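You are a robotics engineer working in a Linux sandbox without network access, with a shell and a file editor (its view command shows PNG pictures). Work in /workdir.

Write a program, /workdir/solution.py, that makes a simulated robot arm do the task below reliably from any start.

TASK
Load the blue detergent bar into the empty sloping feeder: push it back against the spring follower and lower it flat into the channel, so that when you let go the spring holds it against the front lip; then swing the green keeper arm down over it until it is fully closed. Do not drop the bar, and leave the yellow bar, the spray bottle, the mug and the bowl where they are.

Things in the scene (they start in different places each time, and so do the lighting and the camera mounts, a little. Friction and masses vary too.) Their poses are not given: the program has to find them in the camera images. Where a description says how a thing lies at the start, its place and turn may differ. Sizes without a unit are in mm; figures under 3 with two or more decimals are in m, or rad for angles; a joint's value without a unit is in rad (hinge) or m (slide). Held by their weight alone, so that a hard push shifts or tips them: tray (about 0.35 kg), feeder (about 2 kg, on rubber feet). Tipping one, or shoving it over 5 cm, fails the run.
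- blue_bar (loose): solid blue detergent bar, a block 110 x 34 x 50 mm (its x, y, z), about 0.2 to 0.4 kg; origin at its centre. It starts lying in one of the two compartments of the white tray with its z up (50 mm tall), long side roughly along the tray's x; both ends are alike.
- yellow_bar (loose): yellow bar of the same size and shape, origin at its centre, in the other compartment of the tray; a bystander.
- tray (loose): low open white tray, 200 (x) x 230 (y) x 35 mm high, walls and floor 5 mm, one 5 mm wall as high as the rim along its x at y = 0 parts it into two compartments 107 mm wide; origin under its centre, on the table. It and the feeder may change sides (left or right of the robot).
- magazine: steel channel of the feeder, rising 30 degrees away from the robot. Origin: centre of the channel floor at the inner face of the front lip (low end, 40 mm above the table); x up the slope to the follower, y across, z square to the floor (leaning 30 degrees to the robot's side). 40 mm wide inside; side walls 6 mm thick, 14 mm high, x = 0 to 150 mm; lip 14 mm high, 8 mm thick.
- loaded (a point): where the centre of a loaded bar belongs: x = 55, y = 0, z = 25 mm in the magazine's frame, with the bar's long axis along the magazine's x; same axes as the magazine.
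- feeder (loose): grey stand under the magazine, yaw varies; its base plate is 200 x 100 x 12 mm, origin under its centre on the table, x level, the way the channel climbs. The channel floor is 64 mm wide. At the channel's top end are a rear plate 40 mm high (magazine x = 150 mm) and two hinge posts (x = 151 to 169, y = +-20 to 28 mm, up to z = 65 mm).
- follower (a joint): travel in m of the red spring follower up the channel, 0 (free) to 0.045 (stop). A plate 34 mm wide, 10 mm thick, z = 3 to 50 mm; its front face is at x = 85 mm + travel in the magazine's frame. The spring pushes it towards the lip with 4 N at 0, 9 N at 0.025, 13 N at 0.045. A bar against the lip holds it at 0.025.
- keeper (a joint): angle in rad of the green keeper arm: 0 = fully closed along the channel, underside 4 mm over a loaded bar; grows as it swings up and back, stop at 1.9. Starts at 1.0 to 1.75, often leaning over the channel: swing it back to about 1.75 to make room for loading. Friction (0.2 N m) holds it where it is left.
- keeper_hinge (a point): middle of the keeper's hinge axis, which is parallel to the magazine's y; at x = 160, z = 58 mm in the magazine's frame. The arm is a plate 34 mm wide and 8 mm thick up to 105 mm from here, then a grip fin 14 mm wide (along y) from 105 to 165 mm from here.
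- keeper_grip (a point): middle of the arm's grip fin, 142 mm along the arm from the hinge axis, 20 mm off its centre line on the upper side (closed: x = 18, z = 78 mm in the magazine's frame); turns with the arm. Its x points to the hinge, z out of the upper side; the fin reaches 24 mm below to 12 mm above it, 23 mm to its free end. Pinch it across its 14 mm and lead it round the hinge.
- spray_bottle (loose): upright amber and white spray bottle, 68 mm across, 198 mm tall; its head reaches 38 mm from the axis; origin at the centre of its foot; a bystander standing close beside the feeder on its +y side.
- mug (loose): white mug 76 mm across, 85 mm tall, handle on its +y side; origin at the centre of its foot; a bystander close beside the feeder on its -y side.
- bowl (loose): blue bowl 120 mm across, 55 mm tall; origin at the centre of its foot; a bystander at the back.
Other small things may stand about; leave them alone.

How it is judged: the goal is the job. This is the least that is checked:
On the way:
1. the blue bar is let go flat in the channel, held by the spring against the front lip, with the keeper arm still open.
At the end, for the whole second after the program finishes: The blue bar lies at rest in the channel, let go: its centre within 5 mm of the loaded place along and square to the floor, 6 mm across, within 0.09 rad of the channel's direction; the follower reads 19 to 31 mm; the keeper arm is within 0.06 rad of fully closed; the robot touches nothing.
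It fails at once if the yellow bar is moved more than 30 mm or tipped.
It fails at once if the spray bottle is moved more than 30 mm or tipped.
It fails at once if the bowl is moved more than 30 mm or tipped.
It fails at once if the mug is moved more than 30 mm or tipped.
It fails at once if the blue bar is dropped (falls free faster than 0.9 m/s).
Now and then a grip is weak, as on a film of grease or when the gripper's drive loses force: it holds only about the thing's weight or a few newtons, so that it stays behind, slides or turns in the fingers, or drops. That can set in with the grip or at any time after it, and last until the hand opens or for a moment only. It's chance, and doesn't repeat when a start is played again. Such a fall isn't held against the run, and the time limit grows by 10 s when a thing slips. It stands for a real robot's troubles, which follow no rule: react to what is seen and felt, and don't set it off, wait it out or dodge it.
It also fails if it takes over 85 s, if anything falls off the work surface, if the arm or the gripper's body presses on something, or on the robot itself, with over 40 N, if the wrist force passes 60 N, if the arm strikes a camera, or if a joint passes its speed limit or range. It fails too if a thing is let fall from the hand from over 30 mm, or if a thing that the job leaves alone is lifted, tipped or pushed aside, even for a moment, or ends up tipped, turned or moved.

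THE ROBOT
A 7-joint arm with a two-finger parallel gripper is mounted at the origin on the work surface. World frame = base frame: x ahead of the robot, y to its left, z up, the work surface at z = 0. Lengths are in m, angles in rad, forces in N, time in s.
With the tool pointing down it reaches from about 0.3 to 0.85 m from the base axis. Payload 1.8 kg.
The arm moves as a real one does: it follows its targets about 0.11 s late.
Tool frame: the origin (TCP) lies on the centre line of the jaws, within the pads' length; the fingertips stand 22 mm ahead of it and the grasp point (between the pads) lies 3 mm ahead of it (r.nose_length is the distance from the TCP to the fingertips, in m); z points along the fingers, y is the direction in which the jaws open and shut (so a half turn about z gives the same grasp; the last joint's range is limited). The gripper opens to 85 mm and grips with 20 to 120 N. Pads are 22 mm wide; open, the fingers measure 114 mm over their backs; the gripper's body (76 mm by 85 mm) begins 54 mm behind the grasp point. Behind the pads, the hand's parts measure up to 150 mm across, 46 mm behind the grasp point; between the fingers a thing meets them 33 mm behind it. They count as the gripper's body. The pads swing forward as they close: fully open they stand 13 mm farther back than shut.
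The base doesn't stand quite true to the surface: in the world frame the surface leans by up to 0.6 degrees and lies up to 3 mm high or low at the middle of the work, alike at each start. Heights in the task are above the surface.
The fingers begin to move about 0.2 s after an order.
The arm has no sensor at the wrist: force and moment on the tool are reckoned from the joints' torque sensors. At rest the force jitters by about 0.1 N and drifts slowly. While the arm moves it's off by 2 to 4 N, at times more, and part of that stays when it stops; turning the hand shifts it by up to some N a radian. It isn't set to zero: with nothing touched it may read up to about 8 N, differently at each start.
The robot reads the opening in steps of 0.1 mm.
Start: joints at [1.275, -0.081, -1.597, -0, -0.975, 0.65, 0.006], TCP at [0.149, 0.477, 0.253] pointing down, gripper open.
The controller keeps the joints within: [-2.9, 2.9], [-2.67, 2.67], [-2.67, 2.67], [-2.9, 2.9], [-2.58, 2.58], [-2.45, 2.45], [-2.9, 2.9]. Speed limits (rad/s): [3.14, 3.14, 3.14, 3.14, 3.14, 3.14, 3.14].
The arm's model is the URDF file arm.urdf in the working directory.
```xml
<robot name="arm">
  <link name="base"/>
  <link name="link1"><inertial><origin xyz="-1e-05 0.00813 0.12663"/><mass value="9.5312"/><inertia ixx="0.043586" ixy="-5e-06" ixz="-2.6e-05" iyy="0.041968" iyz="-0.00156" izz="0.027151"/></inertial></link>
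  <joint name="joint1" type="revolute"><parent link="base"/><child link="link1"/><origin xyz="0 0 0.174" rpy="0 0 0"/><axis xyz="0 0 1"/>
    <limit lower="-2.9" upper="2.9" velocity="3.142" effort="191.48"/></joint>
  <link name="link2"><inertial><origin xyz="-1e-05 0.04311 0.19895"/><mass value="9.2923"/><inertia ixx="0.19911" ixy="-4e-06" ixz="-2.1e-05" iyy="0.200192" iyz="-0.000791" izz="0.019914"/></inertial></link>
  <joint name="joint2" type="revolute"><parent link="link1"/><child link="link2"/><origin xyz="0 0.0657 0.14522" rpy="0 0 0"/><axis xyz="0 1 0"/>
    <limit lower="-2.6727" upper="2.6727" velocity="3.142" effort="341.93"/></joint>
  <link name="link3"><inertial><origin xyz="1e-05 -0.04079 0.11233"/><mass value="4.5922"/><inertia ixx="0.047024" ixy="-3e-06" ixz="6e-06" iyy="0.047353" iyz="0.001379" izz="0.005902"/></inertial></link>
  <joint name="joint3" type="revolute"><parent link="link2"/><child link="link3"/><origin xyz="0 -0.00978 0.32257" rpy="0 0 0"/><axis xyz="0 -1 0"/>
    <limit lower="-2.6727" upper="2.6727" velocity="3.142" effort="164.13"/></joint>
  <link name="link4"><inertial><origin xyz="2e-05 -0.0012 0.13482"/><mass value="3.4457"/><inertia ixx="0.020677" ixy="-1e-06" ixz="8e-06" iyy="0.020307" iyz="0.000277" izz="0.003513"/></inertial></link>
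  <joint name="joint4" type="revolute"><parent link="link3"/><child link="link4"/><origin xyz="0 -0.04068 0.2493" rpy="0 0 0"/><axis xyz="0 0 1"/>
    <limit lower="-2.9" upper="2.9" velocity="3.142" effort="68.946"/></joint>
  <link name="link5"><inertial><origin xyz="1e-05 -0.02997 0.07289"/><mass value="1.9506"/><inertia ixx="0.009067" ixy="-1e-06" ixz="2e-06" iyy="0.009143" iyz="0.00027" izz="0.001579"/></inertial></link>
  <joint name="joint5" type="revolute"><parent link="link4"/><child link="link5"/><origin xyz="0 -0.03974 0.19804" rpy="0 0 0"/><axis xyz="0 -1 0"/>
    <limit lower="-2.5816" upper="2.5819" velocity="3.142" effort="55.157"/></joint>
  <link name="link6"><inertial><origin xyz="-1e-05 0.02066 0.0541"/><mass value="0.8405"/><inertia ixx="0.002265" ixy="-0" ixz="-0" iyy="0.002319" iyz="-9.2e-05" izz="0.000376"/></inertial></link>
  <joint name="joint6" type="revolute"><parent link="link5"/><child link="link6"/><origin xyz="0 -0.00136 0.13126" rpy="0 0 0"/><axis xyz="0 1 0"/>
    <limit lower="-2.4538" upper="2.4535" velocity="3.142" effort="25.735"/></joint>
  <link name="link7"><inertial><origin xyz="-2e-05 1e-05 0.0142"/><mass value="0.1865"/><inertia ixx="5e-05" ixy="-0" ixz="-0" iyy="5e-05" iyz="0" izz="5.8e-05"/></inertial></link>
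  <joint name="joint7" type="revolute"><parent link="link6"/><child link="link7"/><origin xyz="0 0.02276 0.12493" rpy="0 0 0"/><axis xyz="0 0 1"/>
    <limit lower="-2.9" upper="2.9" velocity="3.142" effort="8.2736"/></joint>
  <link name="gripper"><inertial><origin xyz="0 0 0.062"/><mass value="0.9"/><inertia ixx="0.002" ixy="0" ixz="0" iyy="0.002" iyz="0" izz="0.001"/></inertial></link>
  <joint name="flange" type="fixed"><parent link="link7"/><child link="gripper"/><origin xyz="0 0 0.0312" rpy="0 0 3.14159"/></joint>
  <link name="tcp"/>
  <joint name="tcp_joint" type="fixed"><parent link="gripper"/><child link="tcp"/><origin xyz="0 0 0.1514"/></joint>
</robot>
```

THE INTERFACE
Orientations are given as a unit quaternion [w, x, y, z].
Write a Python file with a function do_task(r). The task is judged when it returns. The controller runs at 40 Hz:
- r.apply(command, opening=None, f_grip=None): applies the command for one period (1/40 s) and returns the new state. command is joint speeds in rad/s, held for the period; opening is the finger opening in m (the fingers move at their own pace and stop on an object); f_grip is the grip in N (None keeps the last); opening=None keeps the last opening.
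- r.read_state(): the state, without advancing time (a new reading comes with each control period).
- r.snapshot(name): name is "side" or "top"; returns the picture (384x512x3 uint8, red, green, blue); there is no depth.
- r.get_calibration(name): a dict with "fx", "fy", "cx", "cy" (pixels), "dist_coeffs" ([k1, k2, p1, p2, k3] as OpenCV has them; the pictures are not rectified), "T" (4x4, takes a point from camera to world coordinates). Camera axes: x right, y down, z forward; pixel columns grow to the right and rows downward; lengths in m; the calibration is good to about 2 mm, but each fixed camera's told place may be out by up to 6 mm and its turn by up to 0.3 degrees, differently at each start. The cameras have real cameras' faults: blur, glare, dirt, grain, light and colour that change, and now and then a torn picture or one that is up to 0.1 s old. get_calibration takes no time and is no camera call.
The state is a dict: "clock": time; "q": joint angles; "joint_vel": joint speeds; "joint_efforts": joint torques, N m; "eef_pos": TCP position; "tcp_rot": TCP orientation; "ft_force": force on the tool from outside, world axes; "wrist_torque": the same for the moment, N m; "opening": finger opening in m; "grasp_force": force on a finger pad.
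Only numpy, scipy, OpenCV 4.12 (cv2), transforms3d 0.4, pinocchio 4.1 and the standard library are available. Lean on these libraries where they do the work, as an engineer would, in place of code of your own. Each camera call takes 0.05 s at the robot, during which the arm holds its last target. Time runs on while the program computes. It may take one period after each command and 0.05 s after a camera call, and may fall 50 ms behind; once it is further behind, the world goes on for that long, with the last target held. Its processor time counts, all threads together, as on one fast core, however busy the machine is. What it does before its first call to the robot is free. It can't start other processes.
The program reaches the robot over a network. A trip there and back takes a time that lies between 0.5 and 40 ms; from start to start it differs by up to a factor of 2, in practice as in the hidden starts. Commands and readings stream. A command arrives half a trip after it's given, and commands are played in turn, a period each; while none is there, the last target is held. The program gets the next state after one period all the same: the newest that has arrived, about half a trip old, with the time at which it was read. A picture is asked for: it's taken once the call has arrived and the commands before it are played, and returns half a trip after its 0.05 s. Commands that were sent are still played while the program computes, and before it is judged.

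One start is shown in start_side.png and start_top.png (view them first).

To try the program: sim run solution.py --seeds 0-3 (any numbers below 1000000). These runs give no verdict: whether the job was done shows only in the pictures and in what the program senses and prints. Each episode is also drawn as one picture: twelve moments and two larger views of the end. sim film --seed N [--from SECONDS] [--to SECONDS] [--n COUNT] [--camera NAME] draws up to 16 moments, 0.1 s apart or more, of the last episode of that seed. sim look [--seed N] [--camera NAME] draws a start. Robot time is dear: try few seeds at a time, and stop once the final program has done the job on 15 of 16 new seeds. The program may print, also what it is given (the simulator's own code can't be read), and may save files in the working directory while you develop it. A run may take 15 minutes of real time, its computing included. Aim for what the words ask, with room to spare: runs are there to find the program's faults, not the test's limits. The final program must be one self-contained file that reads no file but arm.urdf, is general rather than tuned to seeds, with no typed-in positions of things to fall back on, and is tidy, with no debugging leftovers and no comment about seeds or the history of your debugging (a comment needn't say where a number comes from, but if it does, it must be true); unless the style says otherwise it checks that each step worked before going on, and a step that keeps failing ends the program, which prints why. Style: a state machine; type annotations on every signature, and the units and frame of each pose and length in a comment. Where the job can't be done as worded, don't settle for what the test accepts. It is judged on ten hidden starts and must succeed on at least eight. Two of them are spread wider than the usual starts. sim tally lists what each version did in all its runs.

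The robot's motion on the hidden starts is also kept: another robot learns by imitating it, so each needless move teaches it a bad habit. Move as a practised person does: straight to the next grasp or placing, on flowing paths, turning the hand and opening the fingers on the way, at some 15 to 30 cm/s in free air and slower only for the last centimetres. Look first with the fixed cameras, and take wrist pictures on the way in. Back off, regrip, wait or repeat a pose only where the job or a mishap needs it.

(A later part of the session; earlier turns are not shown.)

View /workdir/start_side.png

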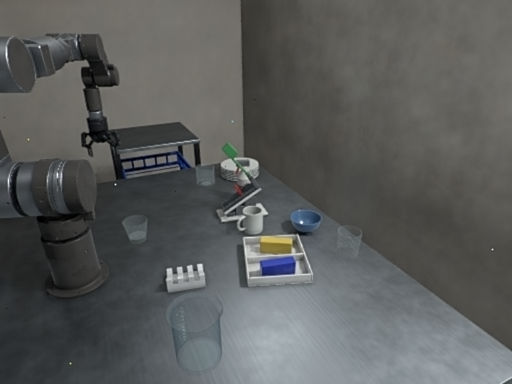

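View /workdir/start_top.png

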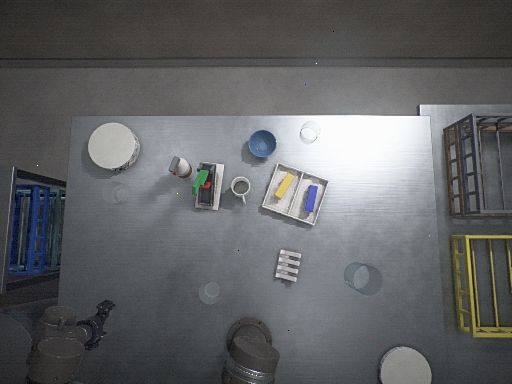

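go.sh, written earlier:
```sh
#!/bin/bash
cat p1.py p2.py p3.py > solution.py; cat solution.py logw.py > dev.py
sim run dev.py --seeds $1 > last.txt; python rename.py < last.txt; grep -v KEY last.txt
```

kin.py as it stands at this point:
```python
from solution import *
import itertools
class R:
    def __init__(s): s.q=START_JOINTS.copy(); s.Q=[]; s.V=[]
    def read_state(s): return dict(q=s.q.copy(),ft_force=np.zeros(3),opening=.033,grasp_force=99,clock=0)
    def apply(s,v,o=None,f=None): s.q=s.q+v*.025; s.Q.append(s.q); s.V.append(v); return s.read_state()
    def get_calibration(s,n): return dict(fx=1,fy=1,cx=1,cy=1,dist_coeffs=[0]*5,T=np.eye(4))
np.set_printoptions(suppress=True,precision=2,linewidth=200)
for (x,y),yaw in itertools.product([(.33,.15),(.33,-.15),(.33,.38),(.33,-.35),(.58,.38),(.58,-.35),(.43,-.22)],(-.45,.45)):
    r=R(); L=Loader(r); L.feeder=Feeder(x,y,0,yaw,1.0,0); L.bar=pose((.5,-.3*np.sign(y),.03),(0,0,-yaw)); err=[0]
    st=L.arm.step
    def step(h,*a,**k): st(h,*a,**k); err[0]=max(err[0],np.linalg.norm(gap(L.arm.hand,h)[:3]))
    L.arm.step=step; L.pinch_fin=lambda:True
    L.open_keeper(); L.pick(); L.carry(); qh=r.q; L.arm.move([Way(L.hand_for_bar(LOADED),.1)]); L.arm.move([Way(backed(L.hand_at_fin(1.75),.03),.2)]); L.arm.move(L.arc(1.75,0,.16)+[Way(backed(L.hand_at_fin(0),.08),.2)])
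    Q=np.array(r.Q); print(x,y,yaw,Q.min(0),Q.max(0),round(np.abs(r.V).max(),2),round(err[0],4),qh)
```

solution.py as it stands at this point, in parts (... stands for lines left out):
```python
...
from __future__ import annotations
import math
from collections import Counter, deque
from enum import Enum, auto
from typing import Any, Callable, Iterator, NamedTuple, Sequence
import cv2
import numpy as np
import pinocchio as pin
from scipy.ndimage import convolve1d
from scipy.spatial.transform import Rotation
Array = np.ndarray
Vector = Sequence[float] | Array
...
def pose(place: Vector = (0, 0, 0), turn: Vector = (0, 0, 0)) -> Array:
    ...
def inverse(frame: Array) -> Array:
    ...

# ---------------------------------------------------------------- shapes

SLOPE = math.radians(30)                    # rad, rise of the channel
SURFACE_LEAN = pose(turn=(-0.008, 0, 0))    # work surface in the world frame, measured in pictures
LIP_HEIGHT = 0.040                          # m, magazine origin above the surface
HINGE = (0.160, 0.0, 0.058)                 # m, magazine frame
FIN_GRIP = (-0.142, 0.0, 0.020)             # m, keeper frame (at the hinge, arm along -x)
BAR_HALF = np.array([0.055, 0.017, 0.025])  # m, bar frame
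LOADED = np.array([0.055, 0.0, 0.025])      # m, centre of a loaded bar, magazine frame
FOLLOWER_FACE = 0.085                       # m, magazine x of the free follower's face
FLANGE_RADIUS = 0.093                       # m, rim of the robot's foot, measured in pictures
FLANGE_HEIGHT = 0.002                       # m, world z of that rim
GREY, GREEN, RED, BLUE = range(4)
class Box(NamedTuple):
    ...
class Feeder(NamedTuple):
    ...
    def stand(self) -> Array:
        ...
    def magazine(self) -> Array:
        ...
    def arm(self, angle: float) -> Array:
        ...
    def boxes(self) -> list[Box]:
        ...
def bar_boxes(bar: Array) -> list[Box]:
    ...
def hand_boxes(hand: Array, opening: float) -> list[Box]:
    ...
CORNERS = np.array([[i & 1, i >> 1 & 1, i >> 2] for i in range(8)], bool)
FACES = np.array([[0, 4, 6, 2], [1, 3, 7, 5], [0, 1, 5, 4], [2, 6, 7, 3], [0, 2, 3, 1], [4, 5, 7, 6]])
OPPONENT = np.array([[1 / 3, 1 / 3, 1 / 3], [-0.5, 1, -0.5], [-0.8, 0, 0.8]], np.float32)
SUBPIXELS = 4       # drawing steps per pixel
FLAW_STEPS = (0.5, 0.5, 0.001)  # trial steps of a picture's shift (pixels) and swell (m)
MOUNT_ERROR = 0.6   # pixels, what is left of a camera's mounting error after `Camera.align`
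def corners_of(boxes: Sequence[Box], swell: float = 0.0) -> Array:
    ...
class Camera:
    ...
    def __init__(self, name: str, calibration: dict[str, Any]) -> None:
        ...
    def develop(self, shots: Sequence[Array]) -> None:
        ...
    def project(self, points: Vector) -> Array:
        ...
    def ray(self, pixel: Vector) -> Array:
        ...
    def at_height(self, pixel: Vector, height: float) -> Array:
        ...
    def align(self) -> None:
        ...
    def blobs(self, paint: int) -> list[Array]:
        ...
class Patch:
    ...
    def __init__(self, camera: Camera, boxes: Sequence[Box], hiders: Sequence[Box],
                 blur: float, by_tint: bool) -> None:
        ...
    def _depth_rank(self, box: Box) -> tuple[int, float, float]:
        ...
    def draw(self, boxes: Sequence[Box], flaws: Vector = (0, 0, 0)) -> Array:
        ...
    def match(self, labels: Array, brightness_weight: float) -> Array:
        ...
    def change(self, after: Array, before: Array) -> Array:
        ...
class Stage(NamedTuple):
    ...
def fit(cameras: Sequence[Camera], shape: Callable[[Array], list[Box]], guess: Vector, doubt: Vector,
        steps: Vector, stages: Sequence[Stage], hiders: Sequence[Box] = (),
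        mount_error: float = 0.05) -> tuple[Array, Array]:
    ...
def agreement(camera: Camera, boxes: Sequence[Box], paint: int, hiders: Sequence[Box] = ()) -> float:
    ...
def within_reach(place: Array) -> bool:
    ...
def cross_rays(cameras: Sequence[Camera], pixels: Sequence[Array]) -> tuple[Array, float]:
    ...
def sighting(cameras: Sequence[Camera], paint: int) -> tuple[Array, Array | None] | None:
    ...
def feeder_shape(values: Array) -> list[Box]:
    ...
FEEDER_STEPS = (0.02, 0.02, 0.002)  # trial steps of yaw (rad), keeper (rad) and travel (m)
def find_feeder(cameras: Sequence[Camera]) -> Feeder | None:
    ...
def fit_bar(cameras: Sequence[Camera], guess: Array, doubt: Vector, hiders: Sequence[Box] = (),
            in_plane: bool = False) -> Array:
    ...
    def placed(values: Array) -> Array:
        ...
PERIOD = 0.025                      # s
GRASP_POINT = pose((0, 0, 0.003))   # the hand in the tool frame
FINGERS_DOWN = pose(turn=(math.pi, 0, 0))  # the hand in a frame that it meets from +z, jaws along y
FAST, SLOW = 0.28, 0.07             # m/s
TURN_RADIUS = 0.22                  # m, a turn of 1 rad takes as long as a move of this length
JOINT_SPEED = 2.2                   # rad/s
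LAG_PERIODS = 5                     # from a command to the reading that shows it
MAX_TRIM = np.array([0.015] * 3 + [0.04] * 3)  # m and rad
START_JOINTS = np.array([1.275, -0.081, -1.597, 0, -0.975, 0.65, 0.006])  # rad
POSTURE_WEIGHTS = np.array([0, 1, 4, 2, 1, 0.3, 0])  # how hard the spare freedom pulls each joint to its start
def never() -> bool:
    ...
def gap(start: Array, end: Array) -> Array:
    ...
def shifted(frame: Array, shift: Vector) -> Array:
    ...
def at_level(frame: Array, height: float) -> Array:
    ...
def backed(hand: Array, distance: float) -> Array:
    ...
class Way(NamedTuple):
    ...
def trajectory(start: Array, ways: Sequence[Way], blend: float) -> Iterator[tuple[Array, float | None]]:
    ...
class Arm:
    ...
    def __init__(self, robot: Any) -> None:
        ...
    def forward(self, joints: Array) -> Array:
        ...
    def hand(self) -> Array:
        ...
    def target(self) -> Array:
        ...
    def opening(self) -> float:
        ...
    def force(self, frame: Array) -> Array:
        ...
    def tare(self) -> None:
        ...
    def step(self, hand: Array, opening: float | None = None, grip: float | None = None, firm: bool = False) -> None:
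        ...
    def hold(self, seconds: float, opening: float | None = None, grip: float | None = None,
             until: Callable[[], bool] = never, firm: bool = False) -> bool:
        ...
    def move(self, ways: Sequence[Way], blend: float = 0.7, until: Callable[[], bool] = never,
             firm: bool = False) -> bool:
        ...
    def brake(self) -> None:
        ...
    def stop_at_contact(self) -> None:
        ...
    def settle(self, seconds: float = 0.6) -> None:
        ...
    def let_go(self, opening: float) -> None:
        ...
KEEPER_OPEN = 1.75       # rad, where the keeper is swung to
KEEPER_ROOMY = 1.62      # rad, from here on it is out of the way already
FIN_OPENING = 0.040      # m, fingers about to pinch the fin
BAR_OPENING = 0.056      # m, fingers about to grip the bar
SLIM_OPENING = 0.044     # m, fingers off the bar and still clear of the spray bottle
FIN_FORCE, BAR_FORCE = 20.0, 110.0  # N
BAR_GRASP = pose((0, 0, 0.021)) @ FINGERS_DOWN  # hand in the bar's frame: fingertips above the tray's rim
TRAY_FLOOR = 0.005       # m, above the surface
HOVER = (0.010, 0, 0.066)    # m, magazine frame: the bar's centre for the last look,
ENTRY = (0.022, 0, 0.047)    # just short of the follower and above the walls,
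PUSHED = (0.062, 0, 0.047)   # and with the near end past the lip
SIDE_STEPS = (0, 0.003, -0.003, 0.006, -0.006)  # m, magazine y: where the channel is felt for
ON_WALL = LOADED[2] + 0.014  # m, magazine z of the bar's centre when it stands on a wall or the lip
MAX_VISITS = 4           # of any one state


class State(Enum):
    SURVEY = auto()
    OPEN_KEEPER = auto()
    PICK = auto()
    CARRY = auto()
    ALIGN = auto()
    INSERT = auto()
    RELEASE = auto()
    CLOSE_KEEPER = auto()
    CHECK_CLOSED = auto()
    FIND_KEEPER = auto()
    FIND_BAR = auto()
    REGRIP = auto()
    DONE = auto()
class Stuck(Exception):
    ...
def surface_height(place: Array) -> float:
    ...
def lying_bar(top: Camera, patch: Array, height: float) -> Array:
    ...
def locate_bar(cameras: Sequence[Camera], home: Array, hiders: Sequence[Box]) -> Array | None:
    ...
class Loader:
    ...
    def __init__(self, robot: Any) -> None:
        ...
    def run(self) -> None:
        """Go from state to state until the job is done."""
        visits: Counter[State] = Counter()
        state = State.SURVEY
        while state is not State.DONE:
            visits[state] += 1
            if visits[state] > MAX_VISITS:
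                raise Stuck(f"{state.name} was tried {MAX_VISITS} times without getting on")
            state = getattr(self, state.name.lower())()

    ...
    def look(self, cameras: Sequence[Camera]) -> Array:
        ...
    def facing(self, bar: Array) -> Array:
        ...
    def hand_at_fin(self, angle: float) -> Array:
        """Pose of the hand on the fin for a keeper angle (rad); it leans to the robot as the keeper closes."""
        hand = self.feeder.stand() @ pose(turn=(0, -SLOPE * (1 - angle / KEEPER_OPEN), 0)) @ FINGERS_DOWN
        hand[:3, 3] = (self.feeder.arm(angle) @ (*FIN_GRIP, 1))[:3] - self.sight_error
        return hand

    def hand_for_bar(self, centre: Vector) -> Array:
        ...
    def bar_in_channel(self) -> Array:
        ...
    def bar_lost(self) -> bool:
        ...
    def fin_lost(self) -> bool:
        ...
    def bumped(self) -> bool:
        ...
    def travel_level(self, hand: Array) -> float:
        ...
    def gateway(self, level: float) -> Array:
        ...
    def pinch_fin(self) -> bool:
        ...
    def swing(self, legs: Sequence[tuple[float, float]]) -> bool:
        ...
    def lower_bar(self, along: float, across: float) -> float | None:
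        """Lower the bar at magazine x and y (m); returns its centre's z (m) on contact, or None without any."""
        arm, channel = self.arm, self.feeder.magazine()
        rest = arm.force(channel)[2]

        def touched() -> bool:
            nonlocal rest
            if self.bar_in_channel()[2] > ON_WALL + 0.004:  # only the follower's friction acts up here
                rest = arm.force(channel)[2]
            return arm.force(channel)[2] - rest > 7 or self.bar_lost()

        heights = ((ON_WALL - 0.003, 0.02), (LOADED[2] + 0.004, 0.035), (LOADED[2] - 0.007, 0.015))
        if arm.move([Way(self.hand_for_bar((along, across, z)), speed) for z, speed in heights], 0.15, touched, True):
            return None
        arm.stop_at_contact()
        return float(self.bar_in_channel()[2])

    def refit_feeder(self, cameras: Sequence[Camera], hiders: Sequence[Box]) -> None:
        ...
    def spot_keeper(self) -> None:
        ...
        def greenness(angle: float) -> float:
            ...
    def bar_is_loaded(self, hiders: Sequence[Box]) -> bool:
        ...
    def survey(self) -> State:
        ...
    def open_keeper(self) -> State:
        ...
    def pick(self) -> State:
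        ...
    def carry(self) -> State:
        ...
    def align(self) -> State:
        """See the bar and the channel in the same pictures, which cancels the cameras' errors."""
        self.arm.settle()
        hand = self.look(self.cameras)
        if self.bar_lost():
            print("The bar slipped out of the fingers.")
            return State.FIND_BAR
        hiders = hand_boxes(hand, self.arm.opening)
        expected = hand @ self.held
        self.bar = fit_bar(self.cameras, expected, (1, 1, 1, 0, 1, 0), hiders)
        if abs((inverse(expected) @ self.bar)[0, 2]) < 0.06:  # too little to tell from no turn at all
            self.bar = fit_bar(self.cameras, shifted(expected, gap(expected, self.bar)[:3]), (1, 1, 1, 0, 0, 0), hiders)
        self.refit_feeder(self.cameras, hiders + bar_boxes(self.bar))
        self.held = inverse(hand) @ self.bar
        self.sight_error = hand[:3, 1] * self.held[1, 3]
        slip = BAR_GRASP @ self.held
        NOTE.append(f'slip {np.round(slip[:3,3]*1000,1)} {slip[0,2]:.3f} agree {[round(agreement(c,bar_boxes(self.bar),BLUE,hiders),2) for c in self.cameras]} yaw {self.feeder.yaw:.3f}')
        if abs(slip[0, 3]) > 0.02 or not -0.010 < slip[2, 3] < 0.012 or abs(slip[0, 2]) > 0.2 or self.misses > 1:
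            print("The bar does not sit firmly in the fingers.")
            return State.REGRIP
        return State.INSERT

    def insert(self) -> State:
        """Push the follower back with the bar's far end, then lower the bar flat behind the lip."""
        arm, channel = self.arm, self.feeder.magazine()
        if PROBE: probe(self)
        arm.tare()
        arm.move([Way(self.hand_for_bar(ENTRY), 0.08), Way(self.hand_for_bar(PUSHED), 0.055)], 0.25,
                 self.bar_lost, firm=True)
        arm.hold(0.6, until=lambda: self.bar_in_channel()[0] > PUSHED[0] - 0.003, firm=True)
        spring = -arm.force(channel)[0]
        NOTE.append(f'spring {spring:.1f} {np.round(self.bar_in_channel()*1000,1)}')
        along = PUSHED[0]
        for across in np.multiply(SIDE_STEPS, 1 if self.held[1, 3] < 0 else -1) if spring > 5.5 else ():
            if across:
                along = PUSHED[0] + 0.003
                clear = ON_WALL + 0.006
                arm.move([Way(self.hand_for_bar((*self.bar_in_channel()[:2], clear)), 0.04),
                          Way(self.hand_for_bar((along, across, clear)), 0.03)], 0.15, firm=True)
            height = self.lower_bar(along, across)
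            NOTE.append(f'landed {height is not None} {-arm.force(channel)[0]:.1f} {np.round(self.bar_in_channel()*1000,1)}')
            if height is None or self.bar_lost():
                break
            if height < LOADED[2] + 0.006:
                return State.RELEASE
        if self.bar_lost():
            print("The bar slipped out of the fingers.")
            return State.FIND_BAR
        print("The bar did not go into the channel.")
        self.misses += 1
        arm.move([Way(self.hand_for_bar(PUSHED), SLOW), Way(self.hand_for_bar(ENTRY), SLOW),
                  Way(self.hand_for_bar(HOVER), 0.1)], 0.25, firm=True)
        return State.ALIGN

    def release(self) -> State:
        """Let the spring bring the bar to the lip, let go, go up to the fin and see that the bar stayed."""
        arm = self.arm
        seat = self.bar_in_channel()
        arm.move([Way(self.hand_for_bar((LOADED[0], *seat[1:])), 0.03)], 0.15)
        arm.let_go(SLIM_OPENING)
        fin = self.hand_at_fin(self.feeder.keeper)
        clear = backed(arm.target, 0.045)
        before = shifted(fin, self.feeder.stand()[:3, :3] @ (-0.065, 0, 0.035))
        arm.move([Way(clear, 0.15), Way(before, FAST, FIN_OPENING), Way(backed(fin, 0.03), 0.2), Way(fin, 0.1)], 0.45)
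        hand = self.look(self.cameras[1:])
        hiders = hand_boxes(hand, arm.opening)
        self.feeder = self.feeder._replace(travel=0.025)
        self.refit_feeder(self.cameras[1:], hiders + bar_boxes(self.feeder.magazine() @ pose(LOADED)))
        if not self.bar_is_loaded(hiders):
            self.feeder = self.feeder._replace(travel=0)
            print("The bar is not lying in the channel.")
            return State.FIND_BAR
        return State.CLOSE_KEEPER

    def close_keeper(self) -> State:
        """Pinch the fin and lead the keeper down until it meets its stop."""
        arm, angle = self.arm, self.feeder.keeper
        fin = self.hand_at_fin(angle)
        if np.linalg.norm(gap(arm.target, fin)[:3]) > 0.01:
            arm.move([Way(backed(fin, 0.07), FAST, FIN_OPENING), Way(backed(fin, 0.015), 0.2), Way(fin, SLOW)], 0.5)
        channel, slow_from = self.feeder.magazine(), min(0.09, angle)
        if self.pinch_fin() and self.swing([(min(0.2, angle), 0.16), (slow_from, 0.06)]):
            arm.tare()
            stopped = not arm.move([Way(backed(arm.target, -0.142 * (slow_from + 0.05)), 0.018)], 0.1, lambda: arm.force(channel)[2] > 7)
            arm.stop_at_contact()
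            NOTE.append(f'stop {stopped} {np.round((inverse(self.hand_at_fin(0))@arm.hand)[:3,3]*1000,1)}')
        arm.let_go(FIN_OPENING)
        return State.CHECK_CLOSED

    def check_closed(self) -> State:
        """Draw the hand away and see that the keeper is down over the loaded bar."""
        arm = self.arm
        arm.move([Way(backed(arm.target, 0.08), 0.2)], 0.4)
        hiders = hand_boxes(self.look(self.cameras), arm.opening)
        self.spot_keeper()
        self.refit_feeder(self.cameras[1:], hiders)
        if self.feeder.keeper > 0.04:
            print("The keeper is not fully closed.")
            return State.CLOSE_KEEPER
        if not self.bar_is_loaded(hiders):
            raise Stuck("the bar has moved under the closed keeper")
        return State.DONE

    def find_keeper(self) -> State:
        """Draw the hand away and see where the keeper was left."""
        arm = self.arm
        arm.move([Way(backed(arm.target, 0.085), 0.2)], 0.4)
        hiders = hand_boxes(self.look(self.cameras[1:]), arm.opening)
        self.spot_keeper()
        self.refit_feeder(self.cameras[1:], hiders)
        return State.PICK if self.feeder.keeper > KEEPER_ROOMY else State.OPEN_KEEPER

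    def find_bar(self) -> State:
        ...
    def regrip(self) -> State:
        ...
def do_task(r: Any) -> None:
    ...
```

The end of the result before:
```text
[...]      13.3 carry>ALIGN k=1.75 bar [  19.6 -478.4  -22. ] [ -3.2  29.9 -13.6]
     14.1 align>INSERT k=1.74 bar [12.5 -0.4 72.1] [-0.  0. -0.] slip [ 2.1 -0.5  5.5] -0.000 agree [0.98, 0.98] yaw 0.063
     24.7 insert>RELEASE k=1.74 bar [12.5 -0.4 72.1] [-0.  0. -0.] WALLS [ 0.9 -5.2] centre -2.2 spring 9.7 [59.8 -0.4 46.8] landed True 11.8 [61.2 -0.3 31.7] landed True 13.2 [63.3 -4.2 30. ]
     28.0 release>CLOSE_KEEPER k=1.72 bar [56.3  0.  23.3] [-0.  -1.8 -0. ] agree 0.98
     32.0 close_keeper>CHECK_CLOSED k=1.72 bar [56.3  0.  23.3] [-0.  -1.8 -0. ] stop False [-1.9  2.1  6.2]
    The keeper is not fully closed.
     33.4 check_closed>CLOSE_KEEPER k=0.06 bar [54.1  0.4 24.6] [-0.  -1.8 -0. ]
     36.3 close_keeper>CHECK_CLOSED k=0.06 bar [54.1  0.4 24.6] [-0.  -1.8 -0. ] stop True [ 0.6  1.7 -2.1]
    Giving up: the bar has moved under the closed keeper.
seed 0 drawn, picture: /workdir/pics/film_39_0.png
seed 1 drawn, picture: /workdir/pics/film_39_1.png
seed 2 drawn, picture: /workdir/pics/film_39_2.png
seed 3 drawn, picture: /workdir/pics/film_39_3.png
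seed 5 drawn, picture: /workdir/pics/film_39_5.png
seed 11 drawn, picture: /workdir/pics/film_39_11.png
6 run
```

```bash
cd /workdir; python plot.py 3 22 38; python ov.py 3 2 5
```

View /tmp/p.png

View /tmp/a.png

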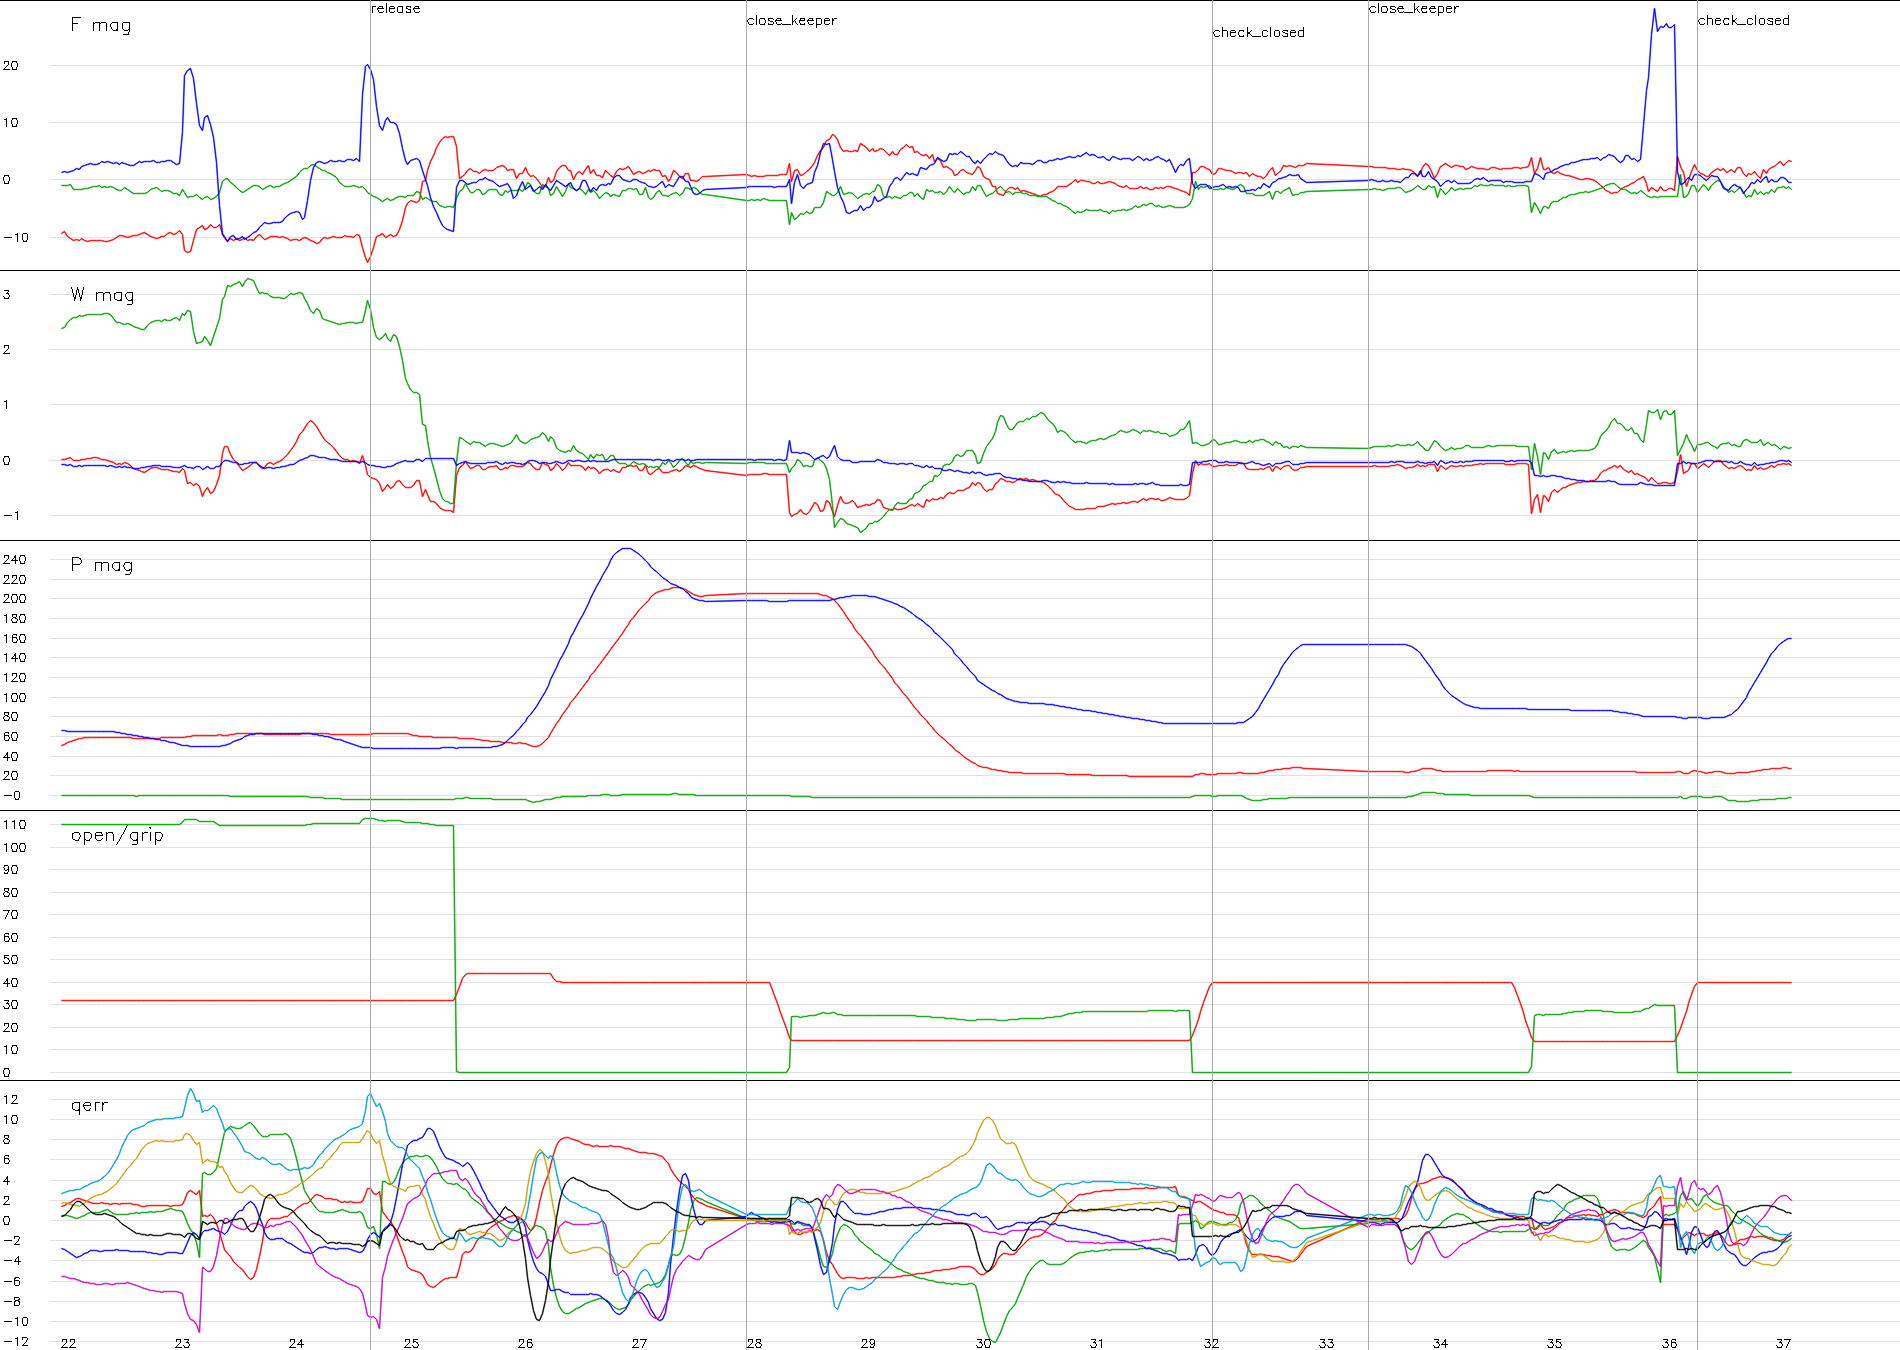

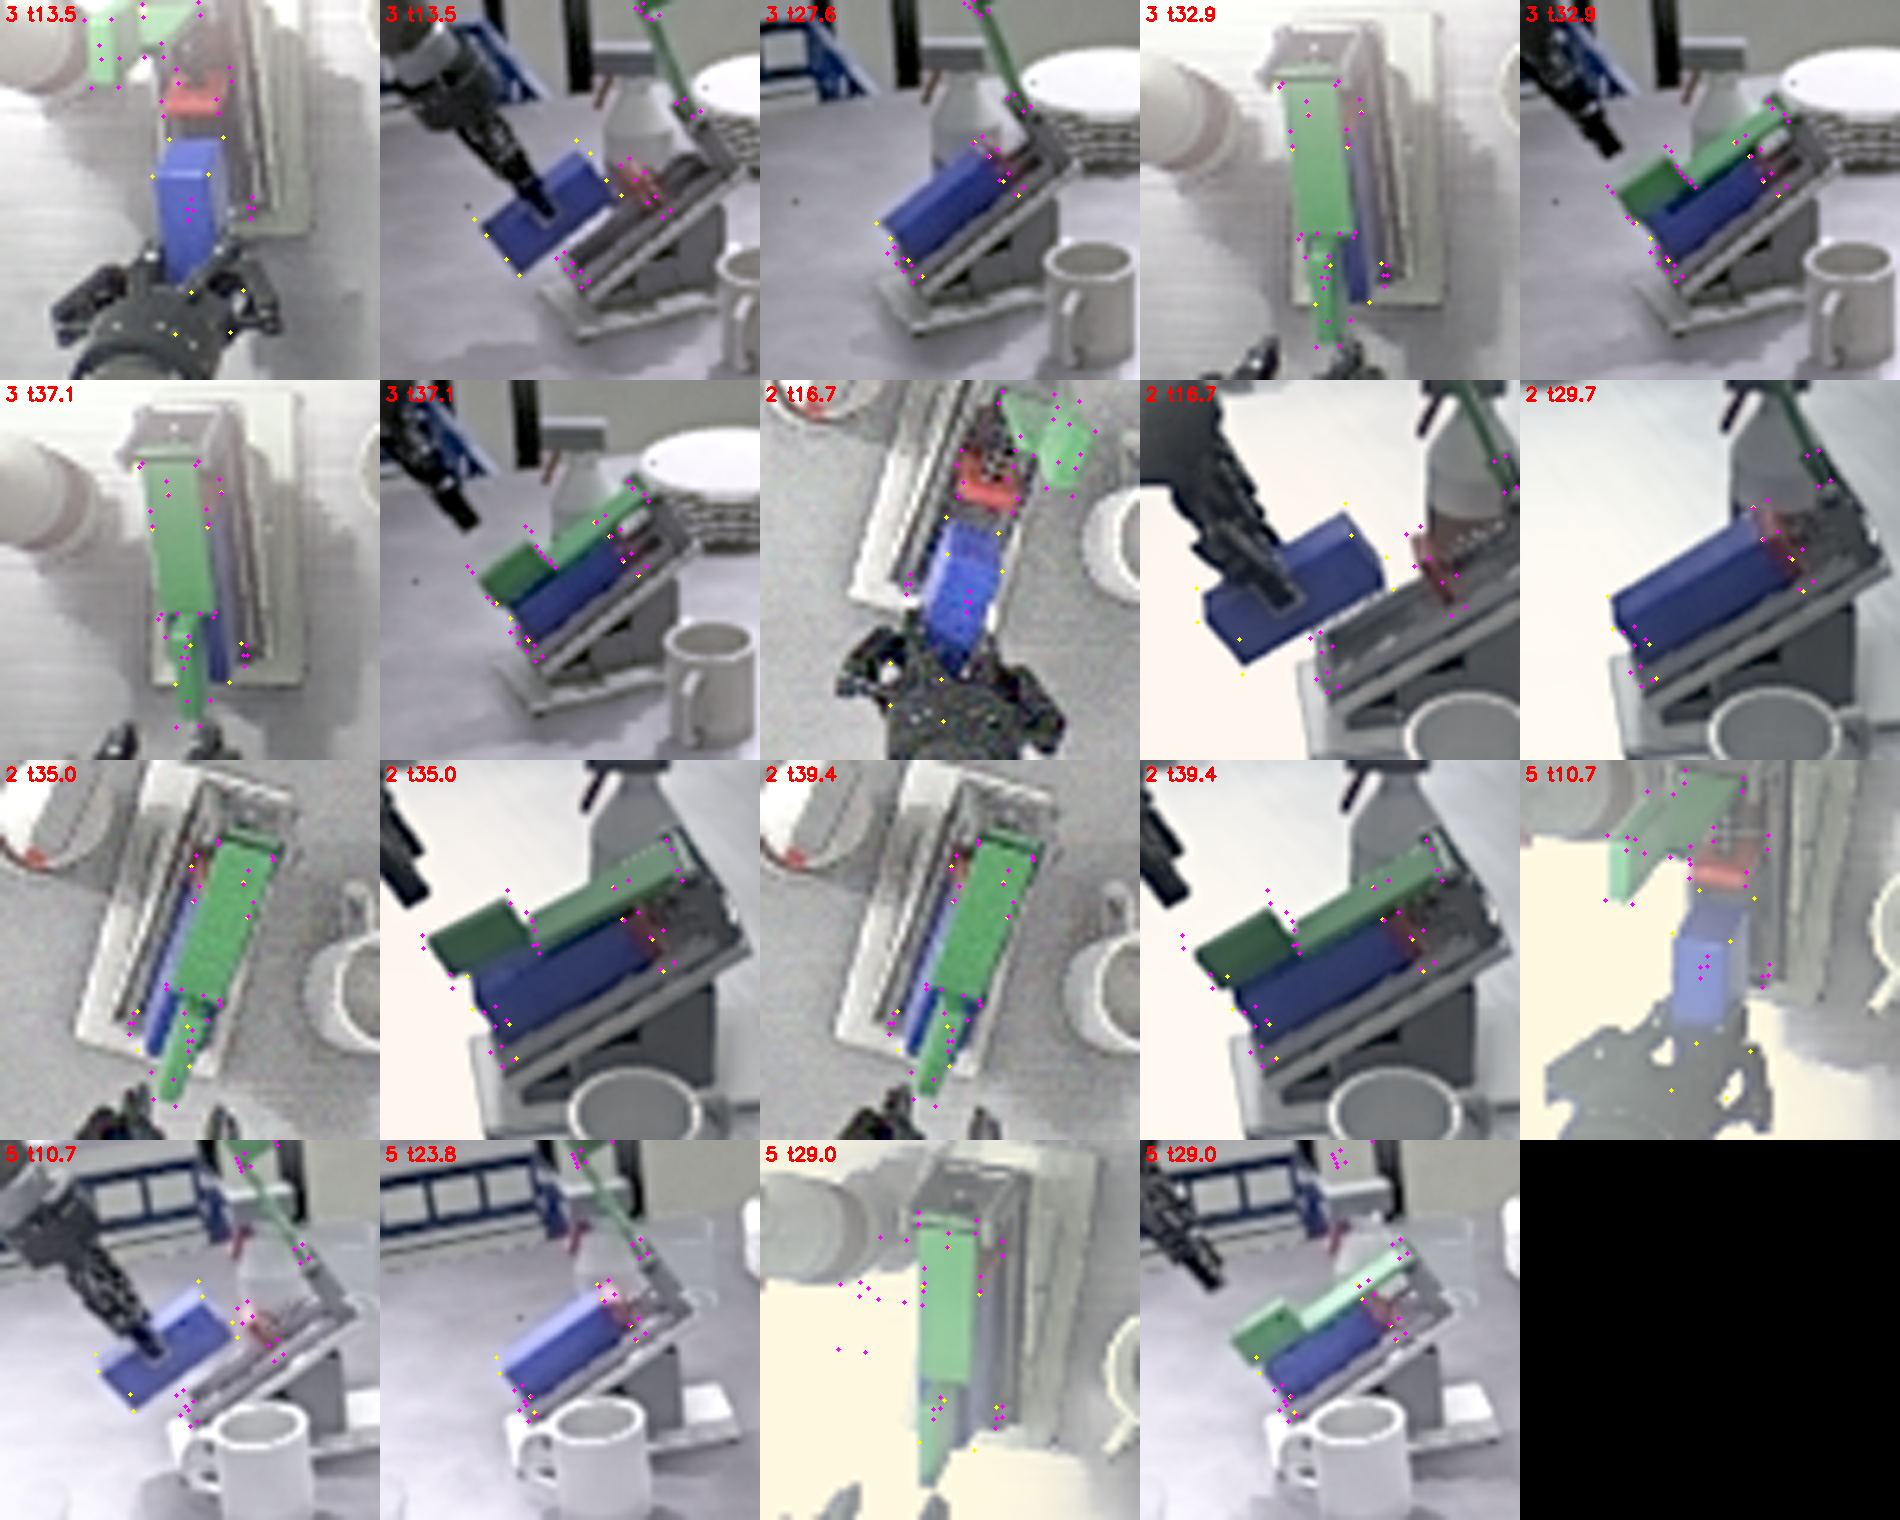

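```bash
cd /workdir; sed -i 's/^PROBE=True/PROBE=False/' logw.py; python - <<'E'
s=open('p1.py').read()
s=s.replace("FIN_GRIP = (-0.142, 0.0, 0.020)             # m, keeper frame (at the hinge, arm along -x)","FIN_GRIP = (-0.142, 0.0, 0.025)             # m, where the fin is pinched; keeper frame: at the hinge, arm along -x")
open('p1.py','w').write(s)
s=open('p3.py').read()
def sub(a,b,new):
    global s
    i=s.index(a); j=s.index(b,i); s=s[:i]+new+s[j:]
s=s.replace("0.047)","0.049)")
s=s.replace("pose(turn=(0, -SLOPE * (1 - angle / KEEPER_OPEN), 0))","pose(turn=(0, 0.5 * angle - 0.6, 0))")
sub("        rest = arm.force(channel)[2]\n\n        def touched","        arm.stop_at_contact()",'''        below_floor = Way(self.hand_for_bar((along, across, LOADED[2] - 0.008)), 0.027)
        if arm.move([below_floor], 0.15, lambda: arm.force(channel)[2] > 13 or self.bar_lost(), firm=True):
            return None
''')
s=s.replace("clear = ON_WALL + 0.006","clear = self.bar_in_channel()[2] + 0.003").replace("height < LOADED[2] + 0.006","height < LOADED[2] + 0.008")
sub("ON_WALL =","MAX_VISITS","")
s=s.replace('''        self.held = inverse(hand) @ self.bar
        self.sight_error = hand[:3, 1] * self.held[1, 3]
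''','''        seen = inverse(hand) @ self.bar
        # A few millimetres off the expected place are as likely an error of sight as a shift of the bar.
        seen[1:3, 3] -= 0.4 * np.clip(seen[1:3, 3] - (0, self.held[2, 3]), -0.005, 0.005)
        self.held, self.sight_error = seen, hand[:3, 1] * seen[1, 3]
''')
s=s.replace('''        arm.move([Way(self.hand_for_bar((LOADED[0], *seat[1:])), 0.03)], 0.15)
''','''        arm.move([Way(self.hand_for_bar((LOADED[0] - 0.003, *seat[1:])), 0.025)], 0.15,
                 lambda: arm.force(self.feeder.magazine())[0] > -3, firm=True)
''')
s=s.replace("-0.142 * (slow_from + 0.05)), 0.018)","-0.142 * (slow_from + 0.11)), 0.022)").replace("min(0.09, angle)","min(0.06, angle)")
s=s.replace('''        if not self.bar_is_loaded(hiders):
            raise Stuck("the bar has moved under the closed keeper")''','''        keeper = [box for box in self.feeder.boxes() if box.paint == GREEN]
        if agreement(self.cameras[1], bar_boxes(self.bar), BLUE, hiders + keeper) < 0.6:
            raise Stuck("the bar does not show under the closed keeper")''')
s=s.replace("        hiders = hand_boxes(self.look(self.cameras), arm.opening)\n        self.spot","        hiders = hand_boxes(self.look(self.cameras[1:]), arm.opening)\n        self.spot")
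open('p3.py','w').write(s)
E
sed -i 's/L.arm.move(L.arc(1.75,0,.16)+\[/L.arm.move([Way(L.hand_at_fin(a),.16) for a in np.linspace(1.75,0,20)]+[/' kin.py; cat p1.py p2.py p3.py > solution.py; python kin.py | cut -c1-140; ./go.sh 3,4,6,7,8,9,10,12 | grep -v -e '>CARRY' -e '>ALIGN' -e drawn -e printed -e 'open_keeper>PICK'
```

```text
0.33 0.15 -0.45 [-0.54 -0.74 -2.36 -0.58 -1.48  0.01 -0.99] [ 1.43  0.3  -1.3   0.17 -0.67  0.96  1.89] 1.74 0.0 [ 1.21 -0.57 -2.36 -0.53 -1
0.33 0.15 0.45 [-0.54 -1.34 -2.59 -0.05 -1.82 -0.43 -0.28] [ 1.27  0.29 -1.18  0.07 -0.65  1.05  0.09] 1.1 0.0 [ 0.43 -1.19 -2.59  0.   -1.4
0.33 -0.15 -0.45 [-0.42 -1.36 -2.61 -0.21 -1.83 -0.42  0.01] [ 1.27  0.3  -1.19  0.04 -0.67  1.01  0.32] 1.11 0.0 [-0.3  -1.23 -2.61 -0.09 -
0.33 -0.15 0.45 [-1.43 -0.79 -2.35 -0.17 -1.51  0.04 -1.86] [ 1.27  0.3  -1.31  0.58 -0.69  0.92  1.  ] 1.68 0.0 [-1.19 -0.63 -2.35  0.52 -1
0.33 0.38 -0.45 [-0.54 -0.53 -2.03 -0.57 -1.14  0.33 -0.99] [ 1.47  0.29 -1.19  0.25 -0.62  1.09  1.98] 1.29 0.0 [ 1.35  0.09 -1.82 -0.52 -1
0.33 0.38 0.45 [-0.54 -0.69 -2.35 -0.52 -1.17 -0.11 -0.1 ] [ 1.4   0.45 -0.87  0.09 -0.58  1.36  1.06] 1.26 0.0 [ 1.23 -0.44 -2.26 -0.44 -1.
0.33 -0.35 -0.45 [-1.37 -0.86 -2.38 -0.09 -1.49 -0.11 -0.99] [ 1.27  0.39 -0.94  0.49 -0.61  1.24  0.15] 1.23 0.0 [-1.17 -0.58 -2.33  0.39 -
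0.33 -0.35 0.45 [-1.47 -0.86 -2.   -0.25 -1.49  0.34 -1.96] [ 1.27  0.29 -1.23  0.57 -0.65  0.99  1.  ] 1.29 0.0 [-1.33 -0.04 -1.9   0.52 -0
0.58 0.38 -0.45 [-0.54 -0.18 -1.81 -0.65 -0.98  0.53 -0.99] [ 1.27  0.88 -0.4   0.24 -0.25  1.8   1.63] 1.24 0.0 [ 0.92  0.36 -1.54 -0.56 -0
0.58 0.38 0.45 [-0.54 -0.3  -2.17 -0.22 -0.98  0.11 -0.09] [1.27 1.27 0.1  0.03 0.05 2.18 0.34] 2.2 0.0547 [ 0.66  0.03 -1.88 -0.17 -0.62  0
0.58 -0.35 -0.45 [-0.58 -0.54 -2.24 -0.04 -1.26  0.13 -0.27] [1.27 1.26 0.03 0.12 0.23 2.29 0.1 ] 2.2 0.0353 [-0.58 -0.05 -1.95  0.09 -0.58 
0.58 -0.35 0.45 [-0.97 -0.55 -1.87 -0.24 -1.26  0.53 -1.59] [ 1.27  0.81 -0.5   0.63 -0.32  1.71  1.  ] 1.17 0.0 [-0.88  0.27 -1.61  0.55 -0
0.43 -0.22 -0.45 [-0.48 -0.95 -2.43 -0.06 -1.34 -0.19 -0.07] [ 1.27  0.42 -0.91  0.03 -0.58  1.29  0.18] 1.24 0.0 [-0.47 -0.68 -2.38  0.   -
0.43 -0.22 0.45 [-1.17 -0.66 -2.1  -0.2  -1.35  0.19 -1.7 ] [ 1.27  0.28 -1.09  0.61 -0.6   1.13  1.  ] 1.33 0.0 [-1.   -0.25 -2.1   0.54 -0
seed 3: ran (26.38 s, 0.78 s of it while the program computed)
  peaks (forces smoothed over 0.04 s; joint_speed as a share of its limit): {'wrist_N': 33.41, 'joint_speed': 0.52}
      0.8 survey>OPEN_KEEPER k=1.02 bar [  19.6 -478.4  -22. ] [ -3.2  29.9 -13.6]
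     14.2 align>INSERT k=1.75 bar [12.4 -0.8 72.4] [0.  0.  0.1] slip [ 2.2 -0.3  3.7] 0.000 agree [0.98, 0.98] yaw 0.060
     16.5 insert>RELEASE k=1.75 bar [12.4 -0.8 72.4] [0.  0.  0.1] spring 10.1 [60.  -0.1 48.8] landed True 13.9 [61.1 -0.6 30.1]
     19.9 release>CLOSE_KEEPER k=1.72 bar [54.   0.  26.9] [-0.  -1.1 -0. ] agree 0.98
     23.9 close_keeper>CHECK_CLOSED k=1.72 bar [54.   0.  26.9] [-0.  -1.1 -0. ] stop True [-0.7  1.7  9.1]
     25.1 check_closed>DONE k=0.02 bar [53.2  0.2 27.4] [-0.  -1.1 -0. ]
    The bar is loaded and the keeper is closed.
seed 4: ran (28.99 s, 1.03 s of it while the program computed)
  peaks (forces smoothed over 0.04 s; joint_speed as a share of its limit): {'wrist_N': 25.64, 'joint_speed': 0.57}
      0.9 survey>OPEN_KEEPER k=1.26 bar [-65.2 510.5  26.6] [ 3.4 30.  11.1]
     16.9 align>INSERT k=1.76 bar [ 9.1 -1.4 63.1] [-0.5  0.  -0.9] slip [-1.4 -1.9 -2.8] 0.000 agree [0.95, 0.99] yaw -0.275
     19.2 insert>RELEASE k=1.76 bar [ 9.1 -1.4 63.1] [-0.5  0.  -0.9] spring 9.0 [59.1  0.2 48.6] landed True 14.1 [60.9  0.4 26.1]
     22.7 release>CLOSE_KEEPER k=1.76 bar [54.8  0.  23.4] [ 0.  -1.2  0. ] agree 0.97
     26.5 close_keeper>CHECK_CLOSED k=1.76 bar [54.8  0.  23.4] [ 0.  -1.2  0. ] stop True [-0.9 -1.5  5. ]
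     27.7 check_closed>DONE k=0.01 bar [54.   0.7 24. ] [ 0.  -1.2  0.1]
    The bar is loaded and the keeper is closed.
seed 6: ran (28.21 s, 0.88 s of it while the program computed)
  peaks (forces smoothed over 0.04 s; joint_speed as a share of its limit): {'wrist_N': 34.63, 'joint_speed': 0.51}
      0.9 survey>OPEN_KEEPER k=1.12 bar [ 25.1 510.3 -26.8] [ 2.1 30.   5.9]
     16.2 align>INSERT k=1.72 bar [12.6  4.6 66.2] [-0.4  0.  -0.7] slip [ 2.   1.8 -1.3] -0.000 agree [0.98, 0.99] yaw -0.072
     18.6 insert>RELEASE k=1.72 bar [12.6  4.6 66.2] [-0.4  0.  -0.7] spring 11.8 [59.4  0.4 48.7] landed True 15.3 [61.1 -0.2 26.2]
     22.0 release>CLOSE_KEEPER k=1.72 bar [54.1  0.  27. ] [-0. -0. -0.] agree 0.99
     25.8 close_keeper>CHECK_CLOSED k=1.72 bar [54.1  0.  27. ] [-0. -0. -0.] stop True [-1.5  1.2  6.4]
     26.9 check_closed>DONE k=0.01 bar [54.2  0.4 27.1] [ 0.1 -0.   0.1]
    The bar is loaded and the keeper is closed.
seed 7: ran (26.54 s, 0.79 s of it while the program computed)
  peaks (forces smoothed over 0.04 s; joint_speed as a share of its limit): {'wrist_N': 29.43, 'joint_speed': 0.48}
      0.9 survey>OPEN_KEEPER k=1.46 bar [ 166.4 -559.9 -108.9] [ 4.2 29.9 14. ]
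     14.6 align>INSERT k=1.77 bar [10.6  0.5 68.5] [0.3 0.  0.5] slip [-0.4  1.3  0.6] -0.000 agree [0.97, 0.99] yaw -0.218
     17.0 insert>RELEASE k=1.77 bar [10.6  0.5 68.5] [0.3 0.  0.5] spring 11.1 [60.9  1.4 49.6] landed True 13.2 [62.8  0.8 26.9]
     20.2 release>CLOSE_KEEPER k=1.77 bar [55.2  0.  28.9] [-0.  -0.3 -0. ] agree 0.97
     24.1 close_keeper>CHECK_CLOSED k=1.77 bar [55.2  0.  28.9] [-0.  -0.3 -0. ] stop True [-1.9  2.9  5.5]
     25.2 check_closed>DONE k=0.01 bar [55.   0.2 29.2] [ 0.  -0.3  0. ]
    The bar is loaded and the keeper is closed.
seed 8: ran (27.2 s, 1.04 s of it while the program computed)
  peaks (forces smoothed over 0.04 s; joint_speed as a share of its limit): {'wrist_N': 35.81, 'joint_speed': 0.47}
      0.9 survey>OPEN_KEEPER k=1.46 bar [ 82.6 343.4 -61. ] [-11.   28.6 -43. ]
     15.1 align>INSERT k=1.76 bar [ 9.5 -1.2 65.6] [0.2 0.  0.4] slip [-0.7 -0.5 -0.8] 0.000 agree [0.96, 0.99] yaw 0.201
     17.6 insert>RELEASE k=1.76 bar [ 9.5 -1.2 65.6] [0.2 0.  0.4] spring 11.5 [60.3  0.5 49.3] landed True 14.5 [62.3 -1.5 25.5]
     20.9 release>CLOSE_KEEPER k=1.76 bar [52.4  0.  20.3] [ 0.  -0.9  0. ] agree 1.00
     24.7 close_keeper>CHECK_CLOSED k=1.76 bar [52.4  0.  20.3] [ 0.  -0.9  0. ] stop True [-1.2 -0.4  3.9]
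     25.9 check_closed>DONE k=-0.01 bar [52.7 -0.5 20. ] [ 0.1 -0.9  0.1]
    The bar is loaded and the keeper is closed.
seed 9: ran (28.68 s, 0.97 s of it while the program computed)
  peaks (forces smoothed over 0.04 s; joint_speed as a share of its limit): {'wrist_N': 39.04, 'joint_speed': 0.5}
      0.9 survey>PICK k=1.71 bar [  21.2 -305.8  -23.7] [ -6.2  29.5 -24.9]
      9.4 align>INSERT k=1.70 bar [16.4 -2.9 70.7] [0.2 0.  0.4] slip [ 5.7 -1.5  2.1] 0.000 agree [0.96, 0.97] yaw 0.208
     11.7 insert>RELEASE k=1.70 bar [16.4 -2.9 70.7] [0.2 0.  0.4] spring 9.6 [59.5 -1.  48.6] landed True 14.1 [61.7  0.6 28.9]
     15.1 release>CLOSE_KEEPER k=1.69 bar [56.5  0.  29.2] [-0.  -3.2  0. ] agree 0.98
     18.9 close_keeper>CHECK_CLOSED k=1.69 bar [56.5  0.  29.2] [-0.  -3.2  0. ] stop True [-0.4 -1.   3.4]
    The keeper is not fully closed.
     20.1 check_closed>CLOSE_KEEPER k=0.04 bar [54.8 -0.  30. ] [ 0.  -3.2  0. ]
     22.5 close_keeper>CHECK_CLOSED k=0.04 bar [54.8 -0.  30. ] [ 0.  -3.2  0. ] stop True [ 1.8 -0.6 -6. ]
    The keeper is not fully closed.
     23.7 check_closed>CLOSE_KEEPER k=0.04 bar [54.4 -0.3 30.2] [ 0.  -3.2  0. ]
     26.2 close_keeper>CHECK_CLOSED k=0.04 bar [54.4 -0.3 30.2] [ 0.  -3.2  0. ] stop True [ 1.7 -0.4 -5.9]
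     27.4 check_closed>DONE k=0.04 bar [54.1 -0.4 30.2] [ 0.  -3.2  0. ]
    The bar is loaded and the keeper is closed.
seed 10: ran (37.81 s, 1.17 s of it while the program computed)
  peaks (forces smoothed over 0.04 s; joint_speed as a share of its limit): {'wrist_N': 28.88, 'joint_speed': 0.55}
      1.0 survey>OPEN_KEEPER k=1.26 bar [ 49.4 650.6 -40.3] [ 3.2 30.  10.1]
    The bar slipped out of the fingers.
     12.9 carry>FIND_BAR k=1.75 bar [ 49.4 650.6 -40.3] [ 3.2 30.  10.1]
     16.1 find_bar>PICK k=1.75 bar [ 42.9 643.1 -36.5] [ 3.2 30.  10.1] locate [0.95, 0.878, 0.675]
     25.6 align>INSERT k=1.75 bar [ 8.9 -0.5 68.7] [0.2 3.8 0.3] slip [-1.5 -0.3  0.9] 0.066 agree [0.98, 0.95] yaw -0.255
     28.0 insert>RELEASE k=1.75 bar [ 8.9 -0.5 68.7] [0.2 3.8 0.3] spring 11.1 [61.2  0.3 49.1] landed True 10.8 [63.  -0.8 26.6]
     31.4 release>CLOSE_KEEPER k=1.74 bar [54.8  0.  22.9] [-0.  -3.8  0. ] agree 0.97
     35.3 close_keeper>CHECK_CLOSED k=1.74 bar [54.8  0.  22.9] [-0.  -3.8  0. ] stop True [-0.7  0.4  7.8]
     36.5 check_closed>DONE k=-0.00 bar [54.7 -0.2 22.9] [-0.  -3.8 -0. ]
    The bar is loaded and the keeper is closed.
seed 12: ran (28.92 s, 0.76 s of it while the program computed)
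  peaks (forces smoothed over 0.04 s; joint_speed as a share of its limit): {'wrist_N': 40.67, 'joint_speed': 0.45}
      0.9 survey>OPEN_KEEPER k=1.30 bar [ 236.5 -644.7 -149.8] [-1.2 30.1 -6.4]
     15.5 align>INSERT k=1.75 bar [18.5 -2.3 69.5] [-0.2 -0.  -0.3] slip [ 7.  -1.4  1.4] 0.000 agree [0.99, 0.98] yaw -0.223
     19.0 insert>RELEASE k=1.75 bar [18.5 -2.3 69.5] [-0.2 -0.  -0.3] spring 10.1 [60.9  0.2 48.6] landed True 12.0 [63.8  4.3 39. ] landed True 12.2 [64.2 -6.4 24.4]
     22.4 release>CLOSE_KEEPER k=1.75 bar [52.3  0.  27.9] [-0.  -2.8  0. ] agree 0.97
     26.4 close_keeper>CHECK_CLOSED k=1.75 bar [52.3  0.  27.9] [-0.  -2.8  0. ] stop True [-5.7  4.4  7.3]
     27.6 check_closed>DONE k=0.01 bar [52.5  1.  28.1] [-0.  -2.8 -0. ]
    The bar is loaded and the keeper is closed.
8 run
```

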